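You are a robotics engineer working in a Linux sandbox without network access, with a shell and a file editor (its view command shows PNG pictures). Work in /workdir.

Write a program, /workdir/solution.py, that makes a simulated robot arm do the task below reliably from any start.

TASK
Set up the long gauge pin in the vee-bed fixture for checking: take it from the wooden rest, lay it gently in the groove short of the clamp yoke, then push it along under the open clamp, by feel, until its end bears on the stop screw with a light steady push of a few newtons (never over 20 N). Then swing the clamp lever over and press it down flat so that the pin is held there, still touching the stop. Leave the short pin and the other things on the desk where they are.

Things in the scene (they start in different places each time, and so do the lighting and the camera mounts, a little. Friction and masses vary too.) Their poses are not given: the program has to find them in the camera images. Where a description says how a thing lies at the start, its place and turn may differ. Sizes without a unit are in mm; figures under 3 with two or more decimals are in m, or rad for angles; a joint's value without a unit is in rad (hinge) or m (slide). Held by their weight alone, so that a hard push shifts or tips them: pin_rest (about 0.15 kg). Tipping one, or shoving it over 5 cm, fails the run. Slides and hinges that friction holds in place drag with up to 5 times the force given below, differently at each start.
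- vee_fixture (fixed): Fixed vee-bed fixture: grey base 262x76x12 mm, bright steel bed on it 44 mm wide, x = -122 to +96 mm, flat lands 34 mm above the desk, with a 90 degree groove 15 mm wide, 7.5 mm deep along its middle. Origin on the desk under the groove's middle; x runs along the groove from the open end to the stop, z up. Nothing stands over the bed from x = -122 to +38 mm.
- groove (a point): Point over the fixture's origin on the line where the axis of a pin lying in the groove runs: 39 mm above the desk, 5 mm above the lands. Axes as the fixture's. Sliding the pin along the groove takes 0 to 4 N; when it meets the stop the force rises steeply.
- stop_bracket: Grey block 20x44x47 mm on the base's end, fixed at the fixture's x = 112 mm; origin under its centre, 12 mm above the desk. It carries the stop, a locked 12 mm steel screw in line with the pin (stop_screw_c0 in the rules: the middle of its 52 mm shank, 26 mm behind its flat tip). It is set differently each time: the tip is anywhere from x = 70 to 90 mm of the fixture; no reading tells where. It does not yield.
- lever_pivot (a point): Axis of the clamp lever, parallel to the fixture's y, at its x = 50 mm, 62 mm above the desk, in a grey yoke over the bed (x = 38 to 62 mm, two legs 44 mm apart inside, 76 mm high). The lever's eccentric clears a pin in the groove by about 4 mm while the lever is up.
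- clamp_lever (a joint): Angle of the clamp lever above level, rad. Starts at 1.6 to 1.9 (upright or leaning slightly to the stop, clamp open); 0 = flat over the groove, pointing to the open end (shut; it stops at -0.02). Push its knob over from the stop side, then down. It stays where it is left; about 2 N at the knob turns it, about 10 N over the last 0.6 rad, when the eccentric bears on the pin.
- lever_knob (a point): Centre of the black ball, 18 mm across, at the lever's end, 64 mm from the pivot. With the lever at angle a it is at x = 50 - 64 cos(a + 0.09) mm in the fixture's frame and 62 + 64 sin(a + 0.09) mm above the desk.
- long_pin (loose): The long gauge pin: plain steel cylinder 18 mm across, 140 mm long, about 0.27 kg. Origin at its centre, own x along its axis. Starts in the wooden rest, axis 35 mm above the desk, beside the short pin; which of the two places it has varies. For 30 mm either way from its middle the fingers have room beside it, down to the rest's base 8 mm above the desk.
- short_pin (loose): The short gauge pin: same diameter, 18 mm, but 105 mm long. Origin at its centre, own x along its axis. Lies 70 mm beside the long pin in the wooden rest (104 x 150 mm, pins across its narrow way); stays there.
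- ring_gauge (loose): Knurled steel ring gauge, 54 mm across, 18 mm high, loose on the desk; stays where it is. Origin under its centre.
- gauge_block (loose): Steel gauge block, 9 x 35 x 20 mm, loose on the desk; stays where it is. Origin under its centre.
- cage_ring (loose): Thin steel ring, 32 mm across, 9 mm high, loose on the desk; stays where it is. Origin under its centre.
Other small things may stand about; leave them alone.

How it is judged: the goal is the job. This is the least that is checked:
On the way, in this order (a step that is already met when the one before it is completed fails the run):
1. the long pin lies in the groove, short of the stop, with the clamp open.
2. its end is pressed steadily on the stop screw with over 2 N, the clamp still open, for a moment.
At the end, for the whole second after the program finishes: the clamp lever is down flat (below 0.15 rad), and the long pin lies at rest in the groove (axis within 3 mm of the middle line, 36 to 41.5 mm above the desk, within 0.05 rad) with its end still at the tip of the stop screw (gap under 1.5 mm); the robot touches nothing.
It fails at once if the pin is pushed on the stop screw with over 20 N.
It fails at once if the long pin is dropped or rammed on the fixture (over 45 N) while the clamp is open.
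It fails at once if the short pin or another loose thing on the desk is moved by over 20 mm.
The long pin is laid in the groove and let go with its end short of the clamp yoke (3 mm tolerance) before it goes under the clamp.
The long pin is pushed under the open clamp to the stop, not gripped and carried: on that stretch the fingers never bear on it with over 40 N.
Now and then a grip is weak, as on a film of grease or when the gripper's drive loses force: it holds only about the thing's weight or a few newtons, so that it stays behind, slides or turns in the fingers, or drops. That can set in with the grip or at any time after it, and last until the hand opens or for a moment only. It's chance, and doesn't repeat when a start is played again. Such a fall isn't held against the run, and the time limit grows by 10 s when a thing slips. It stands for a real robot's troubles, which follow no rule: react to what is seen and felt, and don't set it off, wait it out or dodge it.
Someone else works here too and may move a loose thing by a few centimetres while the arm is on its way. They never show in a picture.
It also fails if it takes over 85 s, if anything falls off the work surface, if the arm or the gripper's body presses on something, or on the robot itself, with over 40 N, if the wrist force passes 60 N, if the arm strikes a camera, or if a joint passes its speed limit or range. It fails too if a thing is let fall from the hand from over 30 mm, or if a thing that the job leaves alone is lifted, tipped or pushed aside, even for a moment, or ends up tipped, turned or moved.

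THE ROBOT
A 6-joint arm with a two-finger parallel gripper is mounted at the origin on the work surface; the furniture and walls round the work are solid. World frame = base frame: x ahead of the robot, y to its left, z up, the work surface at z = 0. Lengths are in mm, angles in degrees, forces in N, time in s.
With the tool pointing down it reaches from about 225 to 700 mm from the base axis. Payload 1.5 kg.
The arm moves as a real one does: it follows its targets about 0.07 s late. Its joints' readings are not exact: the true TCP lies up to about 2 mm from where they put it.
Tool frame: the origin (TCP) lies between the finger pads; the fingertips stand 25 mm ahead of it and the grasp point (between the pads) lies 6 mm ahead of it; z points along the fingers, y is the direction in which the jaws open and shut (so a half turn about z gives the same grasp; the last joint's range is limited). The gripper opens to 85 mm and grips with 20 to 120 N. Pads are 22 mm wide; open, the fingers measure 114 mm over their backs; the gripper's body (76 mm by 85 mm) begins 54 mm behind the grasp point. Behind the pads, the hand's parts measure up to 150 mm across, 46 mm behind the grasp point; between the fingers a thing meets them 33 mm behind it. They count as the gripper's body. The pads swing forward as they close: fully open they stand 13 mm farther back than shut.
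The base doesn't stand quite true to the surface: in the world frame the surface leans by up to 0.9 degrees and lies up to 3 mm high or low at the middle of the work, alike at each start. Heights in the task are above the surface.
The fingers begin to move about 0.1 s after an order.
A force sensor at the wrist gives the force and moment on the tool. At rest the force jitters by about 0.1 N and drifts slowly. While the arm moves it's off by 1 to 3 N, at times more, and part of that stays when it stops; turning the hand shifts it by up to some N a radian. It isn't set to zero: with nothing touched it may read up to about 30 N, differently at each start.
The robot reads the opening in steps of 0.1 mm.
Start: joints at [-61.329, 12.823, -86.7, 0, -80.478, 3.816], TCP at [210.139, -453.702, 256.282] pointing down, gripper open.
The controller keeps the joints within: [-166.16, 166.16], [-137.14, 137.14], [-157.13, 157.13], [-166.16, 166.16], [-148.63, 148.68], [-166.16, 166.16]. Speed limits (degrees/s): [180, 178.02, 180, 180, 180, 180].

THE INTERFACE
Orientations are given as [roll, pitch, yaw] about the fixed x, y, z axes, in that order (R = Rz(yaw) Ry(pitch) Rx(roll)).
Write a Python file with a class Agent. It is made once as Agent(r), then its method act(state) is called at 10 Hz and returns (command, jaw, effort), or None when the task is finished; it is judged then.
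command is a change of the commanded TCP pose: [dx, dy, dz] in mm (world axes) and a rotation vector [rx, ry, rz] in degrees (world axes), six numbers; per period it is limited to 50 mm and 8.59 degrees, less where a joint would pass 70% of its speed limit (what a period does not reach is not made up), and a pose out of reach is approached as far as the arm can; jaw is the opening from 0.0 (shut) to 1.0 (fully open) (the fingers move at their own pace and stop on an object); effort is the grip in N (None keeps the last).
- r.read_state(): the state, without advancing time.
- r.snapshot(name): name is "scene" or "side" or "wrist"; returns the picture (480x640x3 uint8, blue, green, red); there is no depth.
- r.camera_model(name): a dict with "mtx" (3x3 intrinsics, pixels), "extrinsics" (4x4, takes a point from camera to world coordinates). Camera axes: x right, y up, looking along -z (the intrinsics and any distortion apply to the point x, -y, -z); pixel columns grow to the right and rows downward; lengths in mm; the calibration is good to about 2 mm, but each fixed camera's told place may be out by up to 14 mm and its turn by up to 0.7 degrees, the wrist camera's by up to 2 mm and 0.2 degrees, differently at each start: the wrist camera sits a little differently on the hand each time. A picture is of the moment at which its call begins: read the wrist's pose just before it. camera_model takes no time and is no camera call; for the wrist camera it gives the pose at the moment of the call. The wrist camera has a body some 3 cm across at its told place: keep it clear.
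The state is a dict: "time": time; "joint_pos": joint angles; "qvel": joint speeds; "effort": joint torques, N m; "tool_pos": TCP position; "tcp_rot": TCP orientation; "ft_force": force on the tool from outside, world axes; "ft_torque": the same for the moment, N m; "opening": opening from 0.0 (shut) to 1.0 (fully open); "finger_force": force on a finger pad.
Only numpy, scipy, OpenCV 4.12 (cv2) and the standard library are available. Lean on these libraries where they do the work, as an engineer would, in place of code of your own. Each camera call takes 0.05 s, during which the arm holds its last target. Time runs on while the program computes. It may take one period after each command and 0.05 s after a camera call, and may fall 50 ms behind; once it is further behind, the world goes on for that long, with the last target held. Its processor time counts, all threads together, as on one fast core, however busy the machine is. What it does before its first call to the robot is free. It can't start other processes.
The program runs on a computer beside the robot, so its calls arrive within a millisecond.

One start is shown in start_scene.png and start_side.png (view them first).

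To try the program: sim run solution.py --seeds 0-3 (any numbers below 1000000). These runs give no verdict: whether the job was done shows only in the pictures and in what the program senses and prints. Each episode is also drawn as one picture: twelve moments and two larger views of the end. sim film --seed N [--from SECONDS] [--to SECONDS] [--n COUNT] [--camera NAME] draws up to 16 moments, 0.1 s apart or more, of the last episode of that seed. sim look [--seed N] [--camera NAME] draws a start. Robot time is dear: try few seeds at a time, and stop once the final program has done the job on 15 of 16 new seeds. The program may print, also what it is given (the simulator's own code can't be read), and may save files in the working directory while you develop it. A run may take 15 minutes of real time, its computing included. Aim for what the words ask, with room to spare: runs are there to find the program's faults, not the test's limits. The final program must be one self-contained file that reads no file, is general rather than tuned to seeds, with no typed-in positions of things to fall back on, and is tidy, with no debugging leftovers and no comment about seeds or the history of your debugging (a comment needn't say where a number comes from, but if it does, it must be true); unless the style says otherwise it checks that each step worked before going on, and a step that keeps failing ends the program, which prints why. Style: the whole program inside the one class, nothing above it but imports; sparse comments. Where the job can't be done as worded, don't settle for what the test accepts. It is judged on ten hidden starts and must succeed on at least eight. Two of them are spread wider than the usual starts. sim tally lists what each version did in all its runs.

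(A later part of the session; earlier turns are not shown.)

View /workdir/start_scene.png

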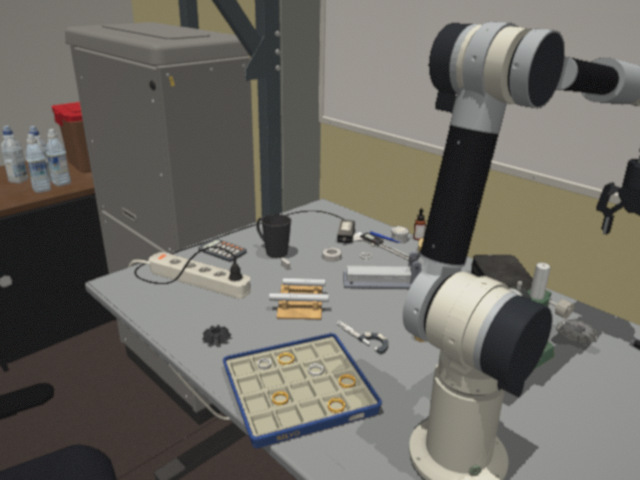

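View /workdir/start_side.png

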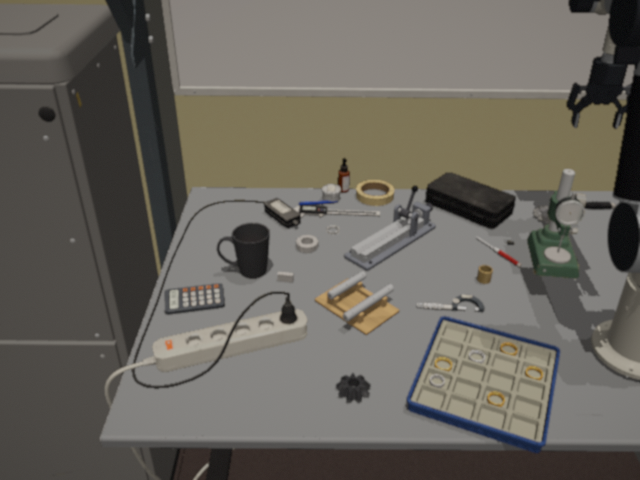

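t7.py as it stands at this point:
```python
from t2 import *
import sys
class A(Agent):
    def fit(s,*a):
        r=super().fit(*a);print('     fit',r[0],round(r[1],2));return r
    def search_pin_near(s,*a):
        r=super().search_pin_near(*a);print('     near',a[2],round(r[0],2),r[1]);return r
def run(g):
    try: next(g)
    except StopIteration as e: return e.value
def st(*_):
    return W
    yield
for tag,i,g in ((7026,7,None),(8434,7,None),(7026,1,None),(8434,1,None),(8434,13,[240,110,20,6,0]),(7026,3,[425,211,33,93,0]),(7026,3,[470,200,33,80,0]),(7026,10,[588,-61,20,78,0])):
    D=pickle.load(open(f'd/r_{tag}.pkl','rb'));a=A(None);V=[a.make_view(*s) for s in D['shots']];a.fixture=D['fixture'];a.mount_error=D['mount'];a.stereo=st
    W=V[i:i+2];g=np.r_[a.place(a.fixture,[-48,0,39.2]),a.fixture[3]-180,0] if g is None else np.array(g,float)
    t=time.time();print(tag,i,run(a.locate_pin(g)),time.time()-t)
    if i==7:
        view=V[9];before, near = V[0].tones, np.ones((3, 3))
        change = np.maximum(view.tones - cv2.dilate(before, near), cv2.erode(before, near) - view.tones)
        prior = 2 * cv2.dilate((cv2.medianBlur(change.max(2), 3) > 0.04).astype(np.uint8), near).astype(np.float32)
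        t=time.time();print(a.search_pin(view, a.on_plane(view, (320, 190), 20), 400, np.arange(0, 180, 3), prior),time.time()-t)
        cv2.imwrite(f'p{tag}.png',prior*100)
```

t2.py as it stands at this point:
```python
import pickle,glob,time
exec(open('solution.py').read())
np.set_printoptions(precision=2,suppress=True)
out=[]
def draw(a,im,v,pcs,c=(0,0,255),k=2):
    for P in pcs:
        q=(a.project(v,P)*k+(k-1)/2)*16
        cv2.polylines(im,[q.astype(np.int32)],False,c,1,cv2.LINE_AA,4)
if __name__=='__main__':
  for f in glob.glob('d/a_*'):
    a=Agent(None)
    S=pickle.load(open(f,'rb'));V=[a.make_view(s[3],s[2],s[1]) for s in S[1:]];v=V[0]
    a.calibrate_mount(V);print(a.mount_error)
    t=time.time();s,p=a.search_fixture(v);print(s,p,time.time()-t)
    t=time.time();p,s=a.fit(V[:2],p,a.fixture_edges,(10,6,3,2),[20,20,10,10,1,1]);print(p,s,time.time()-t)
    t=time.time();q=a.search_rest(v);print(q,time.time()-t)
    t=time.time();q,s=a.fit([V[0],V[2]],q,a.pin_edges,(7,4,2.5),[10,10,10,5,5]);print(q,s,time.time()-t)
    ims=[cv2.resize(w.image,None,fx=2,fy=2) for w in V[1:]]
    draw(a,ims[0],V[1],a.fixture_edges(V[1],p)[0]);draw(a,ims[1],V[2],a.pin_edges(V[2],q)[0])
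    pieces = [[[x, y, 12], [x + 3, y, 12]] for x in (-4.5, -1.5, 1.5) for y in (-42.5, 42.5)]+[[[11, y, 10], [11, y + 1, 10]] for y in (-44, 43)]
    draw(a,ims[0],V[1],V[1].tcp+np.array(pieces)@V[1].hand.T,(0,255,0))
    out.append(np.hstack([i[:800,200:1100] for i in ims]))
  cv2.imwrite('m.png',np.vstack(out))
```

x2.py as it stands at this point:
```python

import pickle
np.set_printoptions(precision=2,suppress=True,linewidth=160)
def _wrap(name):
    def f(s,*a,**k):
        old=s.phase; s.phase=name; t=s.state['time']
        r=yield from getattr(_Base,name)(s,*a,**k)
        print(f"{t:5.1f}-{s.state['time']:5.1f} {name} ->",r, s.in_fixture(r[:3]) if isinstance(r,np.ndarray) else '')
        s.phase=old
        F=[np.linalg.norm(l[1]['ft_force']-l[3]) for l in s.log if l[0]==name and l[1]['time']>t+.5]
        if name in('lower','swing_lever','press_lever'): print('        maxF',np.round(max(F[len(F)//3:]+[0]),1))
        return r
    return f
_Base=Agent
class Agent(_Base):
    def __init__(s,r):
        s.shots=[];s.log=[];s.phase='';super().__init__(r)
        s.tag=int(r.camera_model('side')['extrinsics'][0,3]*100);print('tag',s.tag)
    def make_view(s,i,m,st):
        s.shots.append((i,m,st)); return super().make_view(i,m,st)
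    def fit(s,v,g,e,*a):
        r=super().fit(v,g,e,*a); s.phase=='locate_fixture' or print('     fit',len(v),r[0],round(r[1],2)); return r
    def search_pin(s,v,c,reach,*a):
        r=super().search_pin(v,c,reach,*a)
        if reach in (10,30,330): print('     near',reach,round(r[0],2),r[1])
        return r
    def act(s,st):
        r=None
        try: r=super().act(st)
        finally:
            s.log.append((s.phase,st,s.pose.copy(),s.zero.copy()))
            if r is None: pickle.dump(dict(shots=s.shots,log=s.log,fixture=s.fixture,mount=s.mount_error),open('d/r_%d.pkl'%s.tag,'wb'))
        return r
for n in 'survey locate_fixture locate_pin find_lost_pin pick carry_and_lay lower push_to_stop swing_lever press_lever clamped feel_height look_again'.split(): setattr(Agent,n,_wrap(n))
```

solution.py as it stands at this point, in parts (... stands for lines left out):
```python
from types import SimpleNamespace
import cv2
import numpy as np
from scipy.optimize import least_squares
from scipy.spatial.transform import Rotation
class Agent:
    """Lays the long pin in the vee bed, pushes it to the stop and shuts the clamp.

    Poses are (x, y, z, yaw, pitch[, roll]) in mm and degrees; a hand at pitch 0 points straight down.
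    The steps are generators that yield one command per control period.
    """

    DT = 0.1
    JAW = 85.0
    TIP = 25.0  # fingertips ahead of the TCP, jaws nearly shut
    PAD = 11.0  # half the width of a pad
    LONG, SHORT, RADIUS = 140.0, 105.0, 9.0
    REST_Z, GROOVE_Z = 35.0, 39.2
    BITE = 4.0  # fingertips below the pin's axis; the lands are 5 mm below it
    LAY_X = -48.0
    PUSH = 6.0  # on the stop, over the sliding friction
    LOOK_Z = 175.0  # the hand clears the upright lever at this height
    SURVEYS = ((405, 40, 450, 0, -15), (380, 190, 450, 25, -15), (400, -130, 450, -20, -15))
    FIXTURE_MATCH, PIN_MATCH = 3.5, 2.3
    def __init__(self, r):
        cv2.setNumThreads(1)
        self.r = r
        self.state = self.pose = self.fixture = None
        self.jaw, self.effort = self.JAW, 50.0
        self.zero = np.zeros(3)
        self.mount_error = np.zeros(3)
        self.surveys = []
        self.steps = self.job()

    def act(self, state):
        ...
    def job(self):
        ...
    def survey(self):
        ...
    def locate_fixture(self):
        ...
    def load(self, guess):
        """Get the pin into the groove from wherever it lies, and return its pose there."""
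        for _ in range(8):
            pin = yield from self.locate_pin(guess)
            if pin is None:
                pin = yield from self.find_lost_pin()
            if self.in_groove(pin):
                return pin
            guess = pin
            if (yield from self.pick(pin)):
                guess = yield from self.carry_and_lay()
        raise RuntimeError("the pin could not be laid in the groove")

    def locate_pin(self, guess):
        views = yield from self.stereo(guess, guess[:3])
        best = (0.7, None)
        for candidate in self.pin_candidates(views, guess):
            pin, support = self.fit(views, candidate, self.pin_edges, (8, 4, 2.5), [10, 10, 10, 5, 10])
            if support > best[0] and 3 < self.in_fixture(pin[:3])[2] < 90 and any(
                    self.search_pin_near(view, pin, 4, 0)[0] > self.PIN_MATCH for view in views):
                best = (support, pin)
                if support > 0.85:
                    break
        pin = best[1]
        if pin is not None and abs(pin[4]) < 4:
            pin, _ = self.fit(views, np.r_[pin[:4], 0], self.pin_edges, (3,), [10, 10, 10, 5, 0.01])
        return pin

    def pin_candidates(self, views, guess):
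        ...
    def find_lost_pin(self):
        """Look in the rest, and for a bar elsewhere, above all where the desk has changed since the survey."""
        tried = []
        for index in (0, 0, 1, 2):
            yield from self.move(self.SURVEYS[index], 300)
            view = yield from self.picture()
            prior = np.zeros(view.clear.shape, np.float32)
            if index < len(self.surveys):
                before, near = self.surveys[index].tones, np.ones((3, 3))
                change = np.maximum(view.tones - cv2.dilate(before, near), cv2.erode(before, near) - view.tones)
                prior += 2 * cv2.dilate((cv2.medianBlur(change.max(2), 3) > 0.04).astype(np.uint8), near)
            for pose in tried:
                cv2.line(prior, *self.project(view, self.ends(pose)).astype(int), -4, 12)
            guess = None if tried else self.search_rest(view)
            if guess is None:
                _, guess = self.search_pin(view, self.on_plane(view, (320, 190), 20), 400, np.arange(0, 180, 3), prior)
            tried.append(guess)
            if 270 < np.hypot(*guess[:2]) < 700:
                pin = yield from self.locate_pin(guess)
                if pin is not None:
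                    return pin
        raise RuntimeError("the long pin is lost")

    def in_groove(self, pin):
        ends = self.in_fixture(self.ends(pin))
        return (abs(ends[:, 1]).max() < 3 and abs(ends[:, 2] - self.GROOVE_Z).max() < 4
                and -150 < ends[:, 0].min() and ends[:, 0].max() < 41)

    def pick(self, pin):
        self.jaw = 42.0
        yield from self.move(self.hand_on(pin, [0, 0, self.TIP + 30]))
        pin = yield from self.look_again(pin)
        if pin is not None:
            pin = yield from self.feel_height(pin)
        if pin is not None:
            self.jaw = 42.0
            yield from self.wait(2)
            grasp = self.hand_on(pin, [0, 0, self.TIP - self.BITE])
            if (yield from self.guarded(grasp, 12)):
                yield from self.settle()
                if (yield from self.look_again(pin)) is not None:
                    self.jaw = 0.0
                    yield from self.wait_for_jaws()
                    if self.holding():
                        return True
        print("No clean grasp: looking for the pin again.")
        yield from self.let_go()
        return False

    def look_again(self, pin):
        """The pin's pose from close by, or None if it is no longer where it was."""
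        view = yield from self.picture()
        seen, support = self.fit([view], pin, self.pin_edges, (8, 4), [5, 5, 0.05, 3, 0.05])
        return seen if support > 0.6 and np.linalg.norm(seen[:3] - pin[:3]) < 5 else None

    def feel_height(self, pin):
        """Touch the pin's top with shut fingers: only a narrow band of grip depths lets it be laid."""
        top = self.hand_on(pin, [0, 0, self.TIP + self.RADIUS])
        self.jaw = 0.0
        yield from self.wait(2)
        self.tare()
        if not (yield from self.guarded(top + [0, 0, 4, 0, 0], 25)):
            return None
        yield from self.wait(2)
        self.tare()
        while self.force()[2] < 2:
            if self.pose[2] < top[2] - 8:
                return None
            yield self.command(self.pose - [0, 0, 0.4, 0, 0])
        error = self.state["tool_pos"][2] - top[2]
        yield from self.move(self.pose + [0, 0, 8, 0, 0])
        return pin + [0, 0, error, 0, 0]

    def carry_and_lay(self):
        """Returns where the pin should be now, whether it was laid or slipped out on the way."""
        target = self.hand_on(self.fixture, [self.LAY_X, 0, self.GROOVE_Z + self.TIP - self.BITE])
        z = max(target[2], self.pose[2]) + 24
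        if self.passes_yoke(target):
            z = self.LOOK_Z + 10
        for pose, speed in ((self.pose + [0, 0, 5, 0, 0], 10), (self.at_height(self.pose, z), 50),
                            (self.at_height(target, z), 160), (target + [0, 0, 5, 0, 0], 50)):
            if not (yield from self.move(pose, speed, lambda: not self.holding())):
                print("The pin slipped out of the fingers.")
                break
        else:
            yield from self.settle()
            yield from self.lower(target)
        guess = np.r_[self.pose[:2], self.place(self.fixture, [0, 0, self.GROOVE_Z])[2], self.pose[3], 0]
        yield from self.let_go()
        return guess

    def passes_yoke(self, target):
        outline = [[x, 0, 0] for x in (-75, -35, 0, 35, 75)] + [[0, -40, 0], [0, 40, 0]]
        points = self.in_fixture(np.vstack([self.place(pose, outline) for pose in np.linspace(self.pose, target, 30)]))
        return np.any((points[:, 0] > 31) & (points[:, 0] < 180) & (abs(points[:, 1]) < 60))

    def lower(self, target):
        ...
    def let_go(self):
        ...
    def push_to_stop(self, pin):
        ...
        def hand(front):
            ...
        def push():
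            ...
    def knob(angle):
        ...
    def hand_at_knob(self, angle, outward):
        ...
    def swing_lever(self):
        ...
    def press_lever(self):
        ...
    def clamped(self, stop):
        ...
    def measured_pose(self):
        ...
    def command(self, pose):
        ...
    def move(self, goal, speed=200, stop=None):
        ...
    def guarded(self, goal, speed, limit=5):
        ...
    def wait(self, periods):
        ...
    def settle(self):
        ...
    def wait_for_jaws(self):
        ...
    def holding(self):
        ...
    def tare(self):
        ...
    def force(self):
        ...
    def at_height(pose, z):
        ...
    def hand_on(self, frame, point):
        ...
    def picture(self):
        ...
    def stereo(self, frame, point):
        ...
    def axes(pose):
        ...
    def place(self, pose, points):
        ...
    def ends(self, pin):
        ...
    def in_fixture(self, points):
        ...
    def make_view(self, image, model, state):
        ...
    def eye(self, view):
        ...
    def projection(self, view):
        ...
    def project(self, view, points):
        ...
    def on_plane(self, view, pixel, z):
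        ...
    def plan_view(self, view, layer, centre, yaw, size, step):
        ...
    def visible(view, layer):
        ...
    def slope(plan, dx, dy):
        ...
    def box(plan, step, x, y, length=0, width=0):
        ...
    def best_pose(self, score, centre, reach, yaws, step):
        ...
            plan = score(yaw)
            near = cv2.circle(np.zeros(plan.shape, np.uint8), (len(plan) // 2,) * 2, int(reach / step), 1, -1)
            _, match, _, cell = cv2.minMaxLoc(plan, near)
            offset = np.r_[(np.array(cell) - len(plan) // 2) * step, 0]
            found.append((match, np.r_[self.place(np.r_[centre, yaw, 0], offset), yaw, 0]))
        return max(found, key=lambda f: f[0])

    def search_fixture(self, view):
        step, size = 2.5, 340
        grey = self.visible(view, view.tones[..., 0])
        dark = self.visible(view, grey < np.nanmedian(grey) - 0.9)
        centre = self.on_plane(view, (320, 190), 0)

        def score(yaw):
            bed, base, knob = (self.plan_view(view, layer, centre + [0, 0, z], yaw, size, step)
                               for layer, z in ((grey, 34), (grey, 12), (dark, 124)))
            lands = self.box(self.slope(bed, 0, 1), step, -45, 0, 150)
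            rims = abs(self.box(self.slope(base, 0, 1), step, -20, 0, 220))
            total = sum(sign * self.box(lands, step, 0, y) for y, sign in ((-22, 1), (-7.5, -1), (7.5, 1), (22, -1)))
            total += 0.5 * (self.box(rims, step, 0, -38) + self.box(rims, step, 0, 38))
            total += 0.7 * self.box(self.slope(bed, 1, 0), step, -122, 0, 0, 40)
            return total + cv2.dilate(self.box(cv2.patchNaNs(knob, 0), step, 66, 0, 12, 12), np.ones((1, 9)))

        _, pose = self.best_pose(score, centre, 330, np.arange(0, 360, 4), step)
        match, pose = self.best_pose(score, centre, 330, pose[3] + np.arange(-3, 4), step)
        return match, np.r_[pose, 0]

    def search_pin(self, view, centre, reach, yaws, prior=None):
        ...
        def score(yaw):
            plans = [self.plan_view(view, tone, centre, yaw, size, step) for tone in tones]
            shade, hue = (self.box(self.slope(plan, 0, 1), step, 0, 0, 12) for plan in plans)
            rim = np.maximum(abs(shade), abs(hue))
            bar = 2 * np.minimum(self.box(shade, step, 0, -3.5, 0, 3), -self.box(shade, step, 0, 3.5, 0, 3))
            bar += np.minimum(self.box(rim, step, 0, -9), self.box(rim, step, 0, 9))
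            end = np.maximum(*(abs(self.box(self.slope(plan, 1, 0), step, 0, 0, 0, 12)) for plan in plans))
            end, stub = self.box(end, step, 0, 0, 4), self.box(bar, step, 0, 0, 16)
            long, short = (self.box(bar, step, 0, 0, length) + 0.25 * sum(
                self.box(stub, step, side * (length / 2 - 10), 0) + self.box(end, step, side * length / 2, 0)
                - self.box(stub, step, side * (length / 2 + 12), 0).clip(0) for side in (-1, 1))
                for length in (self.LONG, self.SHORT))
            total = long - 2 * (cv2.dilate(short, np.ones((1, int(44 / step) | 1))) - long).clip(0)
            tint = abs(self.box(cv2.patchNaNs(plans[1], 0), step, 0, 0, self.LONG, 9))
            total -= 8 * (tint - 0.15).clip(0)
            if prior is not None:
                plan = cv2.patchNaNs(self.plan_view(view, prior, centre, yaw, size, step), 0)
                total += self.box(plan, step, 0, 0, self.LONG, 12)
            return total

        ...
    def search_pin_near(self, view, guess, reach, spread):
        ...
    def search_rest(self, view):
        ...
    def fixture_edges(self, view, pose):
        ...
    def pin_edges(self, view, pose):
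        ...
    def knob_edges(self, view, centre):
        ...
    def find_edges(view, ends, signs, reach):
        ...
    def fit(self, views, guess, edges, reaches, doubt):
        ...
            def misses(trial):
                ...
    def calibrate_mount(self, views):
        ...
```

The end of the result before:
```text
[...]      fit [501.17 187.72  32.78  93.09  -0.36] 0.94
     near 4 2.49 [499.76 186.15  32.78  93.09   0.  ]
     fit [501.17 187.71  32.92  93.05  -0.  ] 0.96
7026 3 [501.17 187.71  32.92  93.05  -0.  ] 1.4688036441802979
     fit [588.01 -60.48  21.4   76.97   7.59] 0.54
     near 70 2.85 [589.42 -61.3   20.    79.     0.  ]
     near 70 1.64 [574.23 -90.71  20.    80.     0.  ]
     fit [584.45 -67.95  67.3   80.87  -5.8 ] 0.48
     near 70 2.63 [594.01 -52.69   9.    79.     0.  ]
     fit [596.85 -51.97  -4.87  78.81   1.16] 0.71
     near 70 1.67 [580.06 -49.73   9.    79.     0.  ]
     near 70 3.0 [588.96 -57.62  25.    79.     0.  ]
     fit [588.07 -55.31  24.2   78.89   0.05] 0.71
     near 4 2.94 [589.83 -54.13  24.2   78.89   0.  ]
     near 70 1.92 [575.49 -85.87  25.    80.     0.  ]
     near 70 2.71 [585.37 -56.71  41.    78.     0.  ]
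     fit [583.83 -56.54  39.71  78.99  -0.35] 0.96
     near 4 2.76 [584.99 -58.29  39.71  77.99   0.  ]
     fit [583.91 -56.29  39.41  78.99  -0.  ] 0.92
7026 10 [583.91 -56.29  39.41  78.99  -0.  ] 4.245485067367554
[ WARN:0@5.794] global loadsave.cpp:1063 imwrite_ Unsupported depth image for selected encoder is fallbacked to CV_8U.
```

```bash
cd /workdir; python3 - <<'E'
s=open('solution.py').read()
s=s.replace("tint = abs(self.box(cv2.patchNaNs(plans[1], 0), step, 0, 0, self.LONG, 9))","tint = self.box(abs(cv2.patchNaNs(plans[1], 0)), step, 0, 0, self.LONG, 10)")
s=s.replace("total -= 8 * (tint - 0.15).clip(0)","total -= 10 * (tint - 0.12).clip(0)").replace("best = (0.7, None)","best = (0.75, None)")
open('solution.py','w').write(s)
E
python3 t7.py | grep -v '^     '; cat > t8.py <<'E'
from t2 import *
for f in glob.glob('d/r_*'):
    D=pickle.load(open(f,'rb'));a=Agent(None);V=[a.make_view(*s) for s in D['shots']];a.mount_error=D['mount']
    g=a.search_rest(V[0]);r=[]
    for v in (V[0],V[3],V[4]):
        m,p=a.search_pin_near(v,g,20,3);q=a.project(v,np.linspace(*a.ends(p),20)[2:-2]).astype(int);r.append((m,v.tones[q[:,1],q[:,0],1].mean()))
    print(f,np.array(r).ravel())
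cv2.imwrite('m.png',np.hstack([cv2.imread('p7026.png'),cv2.imread('p8434.png')]))
E
python3 t8.py
```

View /workdir/m.png

```text
7026 7 [583.95 -56.1   40.35  78.96  -0.  ] 0.29894518852233887
(5.1902570724487305, array([588.78, -61.77,  20.  ,  78.  ,   0.  ])) 4.684882640838623
8434 7 [587.34 -74.18  40.53  76.04  -0.  ] 0.3122284412384033
(5.062621593475342, array([592.51, -80.63,  20.  ,  75.  ,   0.  ])) 4.095805644989014
7026 1 None 3.784191846847534
8434 1 None 3.5699193477630615
8434 13 None 3.5176074504852295
7026 3 None 3.704207420349121
7026 3 [501.17 187.71  32.92  93.05  -0.  ] 1.4243123531341553
7026 10 [583.91 -56.29  39.41  78.99  -0.  ] 3.8923707008361816
d/r_6980.pkl [ 3.65 -0.03  3.3  -0.03  3.31 -0.03]
d/r_7026.pkl [ 4.03 -0.01  2.43 -0.01  3.8  -0.01]
d/r_8434.pkl [ 3.04 -0.01  2.93 -0.02  3.11 -0.01]
d/r_8767.pkl [ 3.25 -0.02  2.7  -0.02  3.02 -0.01]
d/r_9469.pkl [3.97 0.02 3.83 0.02 3.93 0.02]
d/r_9656.pkl [ 4.06 -0.03  3.8   0.04  3.28  0.  ]
[ WARN:0@6.315] global loadsave.cpp:1063 imwrite_ Unsupported depth image for selected encoder is fallbacked to CV_8U.
```

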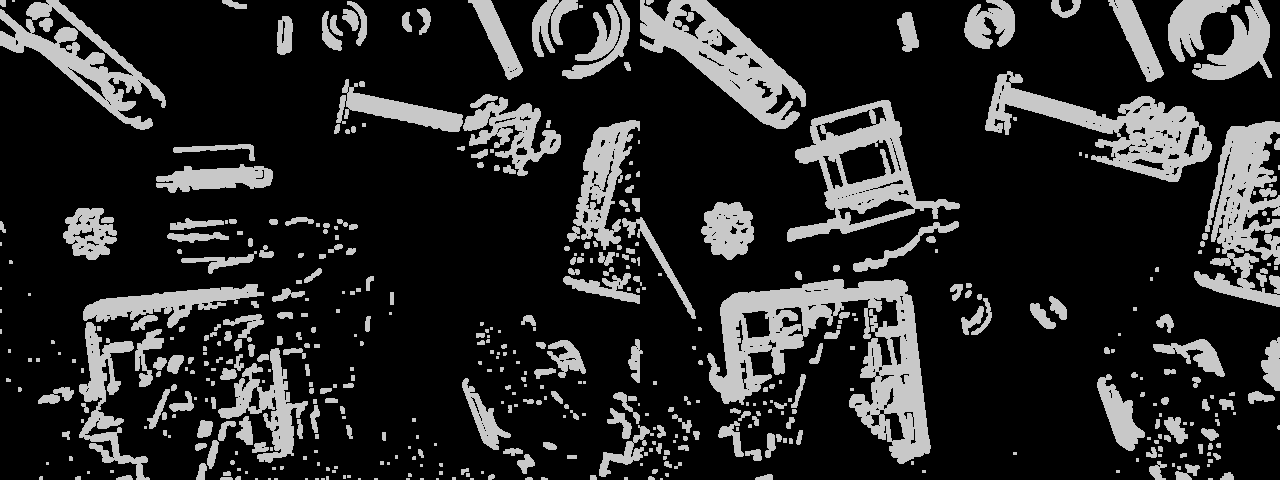

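```bash
cd /workdir; python3 - <<'E'
s=open('solution.py').read()
def sub(a,b,new):
    global s
    i=s.index(a); j=s.index(b,i); s=s[:i]+new+s[j:]
def rep(a,b):
    global s
    assert a in s,a
    s=s.replace(a,b)
sub("                before, near = self.surveys","            for pose in tried","                prior += 2 * self.changes(self.surveys[index], view)\n")
rep('''    def search_fixture(''','''    def changes(self, before, after):
        desk = [self.projection(view) @ [[1, 0, 0], [0, 1, 0], [0, 0, 10], [0, 0, 1]] for view in (before, after)]
        old = cv2.warpPerspective(before.tones, desk[1] @ np.linalg.inv(desk[0]), after.clear.shape[::-1],
                                  borderMode=cv2.BORDER_REPLICATE)
        near = np.ones((3, 3))
        change = np.maximum(after.tones - cv2.dilate(old, near), cv2.erode(old, near) - after.tones).max(2)
        return cv2.dilate((cv2.medianBlur(change, 3) > 0.04).astype(np.uint8), near)

    def search_fixture(''')
sub("            if (yield from self.pick(pin))","        raise RuntimeError(\"the pin could not be laid",'''            offset = self.grip_offset(pin)
            if offset is None:
                yield from self.roll_clear(pin)
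            elif (yield from self.pick(pin, offset)):
                guess = yield from self.carry_and_lay()
''')
sub("    def pick(self","    def look_again",'''    def grip_offset(self, pin):
        """Where along the pin the hand has room beside the fixture: its middle if possible, None if nowhere."""
        fingers = [[x, y, -self.BITE] for x in (-13, 0, 13) for y in (-26, -18, -10, 10, 18, 26)]
        body = [[x, y, 55] for x in (-40, 0, 40) for y in (-70, -35, 0, 35, 70)]
        for offset in (0, -15, 15, -30, 30, -45, 45):
            x, y, z = self.in_fixture(self.place(pin, np.add(fingers + body, [offset, 0, 0]))).T
            if not np.any((abs(x) < 132) & (abs(y) < 39) & (z < 12) | (abs(x) < 123) & (abs(y) < 23) & (z < 33)
                          | (x > 30) & (x < 160) & (abs(y) < 42)):
                return offset
        return None

    def pick(self, pin, offset):
        self.jaw = self.AJAR
        yield from self.move(self.hand_on(pin, [offset, 0, self.TIP + 30]))
        pin = yield from self.look_again(pin)
        if pin is not None:
            pin = yield from self.feel_top(self.hand_on(pin, [offset, 0, self.TIP + self.RADIUS]), pin)
        if pin is not None:
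            yield from self.move(self.pose + [0, 0, 7, 0, 0])
            self.jaw = self.AJAR
            yield from self.wait(2)
            if (yield from self.guarded(self.hand_on(pin, [offset, 0, self.TIP - self.BITE]), 12)):
                yield from self.settle()
                if (yield from self.look_again(pin)) is not None:
                    self.jaw = 0.0
                    yield from self.wait_for_jaws()
                    if self.holding():
                        self.overhang = (pin[:3] - self.pose[:3]) @ self.axes(self.pose)[:, 0]
                        return True
        print("No clean grasp: looking for the pin again.")
        yield from self.let_go()
        return False

    def roll_clear(self, pin):
        """Roll a pin that has fallen hard by the fixture away from it, under the fingertips."""
        print("No room to grasp the pin: rolling it clear of the fixture.")
        away = self.axes(pin)[:, 1] * [1, 1, 0]
        away *= np.sign(away @ (pin[:3] - self.place(self.fixture, [self.LAY_X, 0, 0])))
        spot = min(self.place(pin, [[-25, 0, 0], [25, 0, 0]]), key=lambda p: self.in_fixture(p)[0])
        top = self.hand_on(np.r_[spot, pin[3], 0], [0, 0, self.TIP + self.RADIUS]) - np.r_[3 * away, 0, 0]
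        yield from self.move(top + [0, 0, 25, 0, 0])
        if (yield from self.feel_top(top, pin)) is not None:
            floor = self.pose[2] - 3
            for _ in range(20):
                step = away + [0, 0, np.clip(0.1 * (self.force()[2] - 5), -0.3, 0.5) * (self.pose[2] > floor)]
                yield self.command(self.pose + np.r_[1.5 * step, 0, 0])
        yield from self.move(self.pose + [0, 0, 30, 0, 0], 60)

''')
sub("    def feel_height","        self.jaw = 0.0\n        yield from self.wait(2)",'''    def feel_top(self, top, pin):
        """Touch the pin with shut fingers for its exact height: only a narrow band of grips lets it be laid."""
''')
rep('''        error = self.state["tool_pos"][2] - top[2]
        yield from self.move(self.pose + [0, 0, 8, 0, 0])
        return pin + [0, 0, error, 0, 0]
''','''        return pin + [0, 0, self.state["tool_pos"][2] - top[2], 0, 0]
''')
sub("        target = self.hand_on(self.fixture, [self.LAY_X","            if not (yield from self.move(pose, speed",'''        target = self.hand_on(self.fixture, [self.LAY_X, 0, self.GROOVE_Z + self.TIP - self.BITE])
        target[:3] = self.place(target, [-self.overhang, 0, 0])
        # The last stretch runs along the groove.
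        entry = target - np.r_[75 * self.axes(self.fixture)[:, 0], 0, 0]
        z = self.LOOK_Z + 10 if self.passes_yoke(entry) else max(target[2], self.pose[2]) + 20
        for pose, speed in ((self.pose + [0, 0, 5, 0, 0], 10), (self.at_height(self.pose, z), 50),
                            (self.at_height(entry, z), 150), (self.at_height(target, z), 120),
                            (target + [0, 0, 5, 0, 0], 50)):
''')
rep('''        guess = np.r_[self.pose[:2], self.place(self.fixture, [0, 0, self.GROOVE_Z])[2], self.pose[3], 0]
''','''        centre = self.place(self.pose, [self.overhang, 0, 0])
        guess = np.r_[centre[:2], self.fixture[2] + self.GROOVE_Z, self.pose[3], 0]
''')
rep("outline = [[x, 0, 0] for x in (-75, -35, 0, 35, 75)] + [[0, -40, 0], [0, 40, 0]]","outline = [[x + self.overhang, 0, 0] for x in (-75, -35, 0, 35, 75)]\n        outline += [[x, y, 0] for x in (-40, 40) for y in (-60, 60)]")
rep("self.jaw = 42.0","self.jaw = self.AJAR")
rep("    JAW = 85.0\n","    JAW, AJAR = 85.0, 34.0\n")
rep("        self.zero = np.zeros(3)\n","        self.overhang = 0.0  # from the hand to the middle of the held pin\n        self.zero = np.zeros(3)\n")
open('solution.py','w').write(s)
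s=open('x2.py').read()
s=s.replace("feel_height","feel_top roll_clear").replace("reach in (10,30,330)","reach in (400,)").replace("s.phase=='locate_fixture' or","s.phase in('locate_fixture',) or")
open('x2.py','w').write(s)
E
cat > x4.py <<'E'
class Agent(Agent):
    dropped=False; n=0
    def act(s,st):
        r=super().act(st)
        if r is None: return r
        if s.phase=='carry_and_lay' and not s.dropped:
            p=s.in_fixture(st['tool_pos'])
            if not hasattr(s,'y0'): s.y0=p[1]
            if abs(p[1])<abs(s.y0)*FRAC[s.tag%len(FRAC)]: s.dropped=True; s.n=2; print('DROP at',st['time'],p)
        if s.n>0:
            s.n-=1; return r[0],0.28,r[2]
        return r
    def push_to_stop(s,pin):
        raise RuntimeError('loaded')
        yield
E
(cat solution.py x2.py x4.py; echo "FRAC=[0.75,0.55,0.35,0.2]") > dev.py; sim run dev.py --seeds 7-10 | grep -v "look_again\|fit 1"
```

```text
seed 7: ran (43.37 s, 3.27 s of it while the program computed)
  peaks (forces smoothed over 0.04 s; joint_speed as a share of its limit): {'wrist_N': 8.85, 'joint_speed': 0.53}
  printed:
    tag 7026
      0.0-  2.6 survey -> [501.29 194.04  35.    93.24   0.  ] [-270.86 -131.91   35.  ]
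      2.6-  5.8 locate_fixture -> None 
         fit 2 [500.97 190.38  33.36  92.91   0.73] 0.83
         fit 2 [501.16 187.64  33.01  92.99  -0.05] 0.98
         fit 2 [501.13 187.74  32.93  92.99   0.  ] 0.96
      5.8-  8.4 locate_pin -> [501.13 187.74  32.93  92.99   0.  ] [-272.91 -127.82   32.85]
      9.6- 11.8 feel_top -> [501.07 187.64  33.47  93.01   0.  ] [-272.8  -127.86   33.4 ]
      8.4- 15.2 pick -> True 
    DROP at 17.175 [-174.48  -43.19   82.64]
    The pin slipped out of the fingers.
     15.2- 18.3 carry_and_lay -> [587.13  34.93  40.58  80.52   0.  ] [-139.33  -14.15   39.3 ]
         fit 2 [586.67  34.87  33.18  79.85   2.17] 0.5
         fit 2 [603.61  41.85  33.67  75.7   13.56] 0.73
         fit 2 [613.06  45.03   7.31  84.48 -10.44] 0.61
     18.3- 20.4 locate_pin -> None 
         near 400 4.82 [611.58  62.69  20.    81.     0.  ]
         fit 2 [611.93  59.55  13.25  80.87  -2.57] 0.69
         fit 2 [609.06  62.03  24.57  75.54  15.91] 0.83
         fit 2 [612.14  49.04   5.85  82.38  -9.39] 0.56
         fit 2 [609.39  60.43  22.56  76.94  10.41] 0.83
     22.9- 26.7 locate_pin -> [609.39  60.43  22.56  76.94  10.41] [-168.61    2.63   21.07]
     20.4- 26.7 find_lost_pin -> [609.39  60.43  22.56  76.94  10.41] [-168.61    2.63   21.07]
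     28.6- 30.2 feel_top -> [608.25  61.43  25.99  76.09  10.41] [-169.37    1.36   24.52]
     26.7- 34.3 pick -> True 
     38.2- 39.0 lower -> None 
            maxF 4.7
     34.3- 39.9 carry_and_lay -> [583.34 -57.39  40.58  78.99   0.  ] [-47.99  -0.23  39.18]
         fit 2 [583.89 -56.3   40.81  78.93   0.09] 0.96
         fit 2 [583.94 -56.12  40.79  78.95  -0.  ] 0.96
     39.9- 42.0 locate_pin -> [583.94 -56.12  40.79  78.95  -0.  ] [-49.35   0.11  39.38]
    Giving up at 42.0 s: loaded
seed 8: ran (37.08 s, 1.33 s of it while the program computed)
  peaks (forces smoothed over 0.04 s; joint_speed as a share of its limit): {'wrist_N': 10.82, 'joint_speed': 0.49}
  printed:
    tag 9656
      0.0-  2.6 survey -> [489.1  177.33  35.    62.62   0.  ] [-285.63 -154.35   35.  ]
      2.6-  5.8 locate_fixture -> None 
         fit 2 [488.55 172.58  32.74  62.73  -0.78] 0.94
         fit 2 [488.53 172.43  32.21  62.74  -0.  ] 0.88
      5.8-  8.5 locate_pin -> [488.53 172.43  32.21  62.74  -0.  ] [-281.36 -153.84   31.46]
      9.5- 11.5 feel_top -> [487.98 171.29  33.57  62.48  -0.  ] [-280.12 -154.07   32.82]
      8.5- 14.9 pick -> True 
    DROP at 16.5833 [-235.45 -108.4    84.79]
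    The pin slipped out of the fingers.
     14.9- 17.7 carry_and_lay -> [548.2   65.84  41.04  69.59   0.  ] [-193.33  -69.07   39.55]
         fit 2 [548.45  66.42  44.25  70.42   8.63] 0.21
         fit 2 [587.56  46.8   12.46  51.66  -0.7 ] 0.75
         fit 2 [589.21  46.98   4.87  52.71  -2.21] 0.94
         fit 2 [589.21  46.95   4.85  52.69  -2.34] 0.96
         fit 2 [589.76  48.36  10.    52.72  -2.6 ] 0.77
         fit 2 [588.67  47.59   6.86  51.49   1.01] 0.88
         fit 2 [589.07  47.6    5.82  51.76  -0.  ] 0.85
     17.7- 19.8 locate_pin -> [589.07  47.6    5.82  51.76  -0.  ] [-185.94  -25.3     3.87]
     21.9- 23.5 feel_top -> [588.81  46.55   9.07  52.34   0.  ] [-184.86  -25.25    7.12]
     19.8- 26.9 pick -> True 
     31.1- 32.7 lower -> None 
            maxF 2.7
     26.9- 33.6 carry_and_lay -> [577.92 -92.18  41.04  75.36   0.  ] [-47.96  -0.36  39.11]
         fit 2 [578.71 -91.08  40.95  75.35  -0.1 ] 0.96
         fit 2 [578.7  -91.13  40.91  75.36  -0.  ] 0.96
     33.6- 35.7 locate_pin -> [578.7  -91.13  40.91  75.36  -0.  ] [-49.17   0.12  38.96]
    Giving up at 35.7 s: loaded
seed 9: ran (58.04 s, 3.99 s of it while the program computed)
  peaks (forces smoothed over 0.04 s; joint_speed as a share of its limit): {'wrist_N': 13.62, 'joint_speed': 0.53}
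  printed:
    tag 8767
      0.0-  2.6 survey -> [410.14 315.3   35.    95.16   0.  ] [-381.07  -73.35   35.  ]
      2.6-  5.5 locate_fixture -> None 
         fit 2 [405.81 314.89  31.16  95.84   0.79] 0.79
         fit 2 [406.73 305.28  31.13  96.04   1.29] 0.98
         fit 2 [406.82 304.83  31.26  95.88   0.  ] 0.91
      5.5-  8.5 locate_pin -> [406.82 304.83  31.26  95.88   0.  ] [-371.55  -79.28   32.06]
      9.8- 12.0 feel_top -> [407.96 306.45  31.83  95.71  -0.  ] [-372.96  -77.88   32.64]
      8.5- 15.4 pick -> True 
    DROP at 17.875 [-161.35  -12.95   83.31]
    The pin slipped out of the fingers.
     15.4- 19.0 carry_and_lay -> [521.92  79.66  39.9  -80.73   0.  ] [-130.61   -2.39   39.68]
         fit 2 [521.91  77.76  34.05 -80.62  -0.05] 0.25
         fit 2 [ 512.22   84.11 -216.32  -80.38   -1.41] 0.27
     19.0- 21.1 locate_pin -> None 
         near 400 5.48 [427.8  119.57  20.    93.     0.  ]
         fit 2 [423.72 118.23   7.33  92.85   2.99] 0.67
         fit 2 [422.97 118.45   5.07  93.67   5.14] 0.81
         fit 2 [423.18 118.44   5.94  93.82   5.77] 0.77
         fit 2 [422.44 118.16   2.84  92.88   2.29] 0.77
         fit 2 [423.73 118.38   7.7   92.84   2.63] 0.71
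         fit 2 [423.73 118.12   7.27  92.83   2.86] 0.67
     23.6- 27.2 locate_pin -> [422.97 118.45   5.07  93.67   5.14] [-185.13  -93.77    5.24]
     21.1- 27.2 find_lost_pin -> [422.97 118.45   5.07  93.67   5.14] [-185.13  -93.77    5.24]
    No clean grasp: looking for the pin again.
     27.2- 30.2 pick -> False 
         fit 2 [422.91 118.31   4.66  93.51   4.82] 0.85
     30.2- 32.4 locate_pin -> [422.91 118.31   4.66  93.51   4.82] [-185.    -93.85    4.83]
    No clean grasp: looking for the pin again.
     32.4- 34.4 pick -> False 
         fit 2 [422.95 118.11   4.53  93.56   5.19] 0.85
     34.4- 36.5 locate_pin -> [422.95 118.11   4.53  93.56   5.19] [-184.8   -93.84    4.7 ]
    No clean grasp: looking for the pin again.
     36.5- 38.5 pick -> False 
         fit 2 [422.95 118.29   4.62  93.6    5.27] 0.77
         fit 2 [423.05 118.35   5.3   93.69   5.66] 0.81
         fit 2 [423.22 118.32   5.86  93.62   5.44] 0.83
         fit 2 [422.75 118.16   3.6   93.17   3.61] 0.81
         fit 2 [423.64 118.46   7.47  93.32   4.53] 0.77
     38.5- 40.7 locate_pin -> [423.22 118.32   5.86  93.62   5.44] [-184.95  -93.54    6.02]
     42.5- 44.4 feel_top -> [424.04 117.66   7.91  92.89   5.45] [-184.17  -92.83    8.07]
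     40.7- 48.4 pick -> True 
     52.9- 53.6 lower -> None 
            maxF 3.0
     48.4- 54.5 carry_and_lay -> [537.48  -1.42  39.9  -80.62   0.  ] [-48.07  -0.25  39.37]
         fit 2 [537.55  -0.71  39.27 -80.48  -1.16] 0.96
         fit 2 [537.58  -0.67  39.51 -80.66  -0.  ] 0.96
     54.5- 56.7 locate_pin -> [537.58  -0.67  39.51 -80.66  -0.  ] [-48.8   -0.03  38.98]
    Giving up at 56.7 s: loaded
seed 10: ran (47.94 s, 7.49 s of it while the program computed)
  peaks (forces smoothed over 0.04 s; joint_speed as a share of its limit): {'wrist_N': 7.95, 'joint_speed': 0.54}
  printed:
    tag 8434
      0.0-  2.6 survey -> [548.12 196.26  35.   106.52   0.  ] [-301.25 -102.01   35.  ]
      2.6-  5.8 locate_fixture -> None 
         fit 2 [546.15 191.11  33.49 106.28  -0.49] 0.96
         fit 2 [546.14 191.07  33.56 106.27  -0.  ] 0.96
      5.8-  8.5 locate_pin -> [546.14 191.07  33.56 106.27  -0.  ] [-298.22 -103.75   31.19]
      9.5- 11.8 feel_top -> [546.48 189.5   33.72 106.21   0.  ] [-296.78 -103.05   31.36]
      8.5- 15.2 pick -> True 
    DROP at 17.1917 [-182.35  -34.59   84.66]
    The pin slipped out of the fingers.
     15.2- 18.3 carry_and_lay -> [598.35  17.09  40.97  79.36   0.  ] [-141.93  -11.21   38.98]
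         fit 2 [595.87  18.33  47.65  80.54  11.03] 0.27
         fit 2 [597.98   2.04  76.32  74.81  -5.47] 0.31
         fit 2 [618.78  23.29   3.56  85.16 -13.22] 0.58
     18.3- 20.4 locate_pin -> None 
         near 400 4.37 [617.12  36.72  20.    81.     0.  ]
         fit 2 [614.76  35.22  20.19  78.52   7.18] 0.75
         fit 2 [613.26  37.18  27.53  76.47  15.62] 0.83
         fit 2 [613.22  37.07  27.48  76.43  15.29] 0.85
     22.8- 26.4 locate_pin -> None 
         near 400 3.04 [ 493.47 -315.34   20.    168.      0.  ]
         fit 2 [ 492.83 -315.82   15.43  169.99   -0.41] 0.35
         fit 2 [ 480.53 -312.3    38.17  168.15   -1.79] 0.52
     28.9- 33.2 locate_pin -> None 
         near 400 1.9 [353.77  63.43  20.    24.     0.  ]
         fit 2 [350.46  61.01   1.31  22.81  -6.75] 0.35
         fit 2 [381.69  83.49 135.74  27.13   4.42] 0.07
     36.3- 40.0 locate_pin -> None 
         near 400 1.72 [560.84 -73.93  20.    75.     0.  ]
         fit 2 [558.61 -68.09   9.83  76.07  -0.01] 0.67
         fit 2 [ 579.2   -63.19 -161.72   76.01   -0.34] 0.48
     42.1- 45.9 locate_pin -> None 
    Giving up at 45.9 s: the long pin is lost
seed 7 drawn, picture: /workdir/pics/film_20_7.png
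seed 8 drawn, picture: /workdir/pics/film_20_8.png
seed 9 drawn, picture: /workdir/pics/film_20_9.png
seed 10 drawn, picture: /workdir/pics/film_20_10.png
4 run
```

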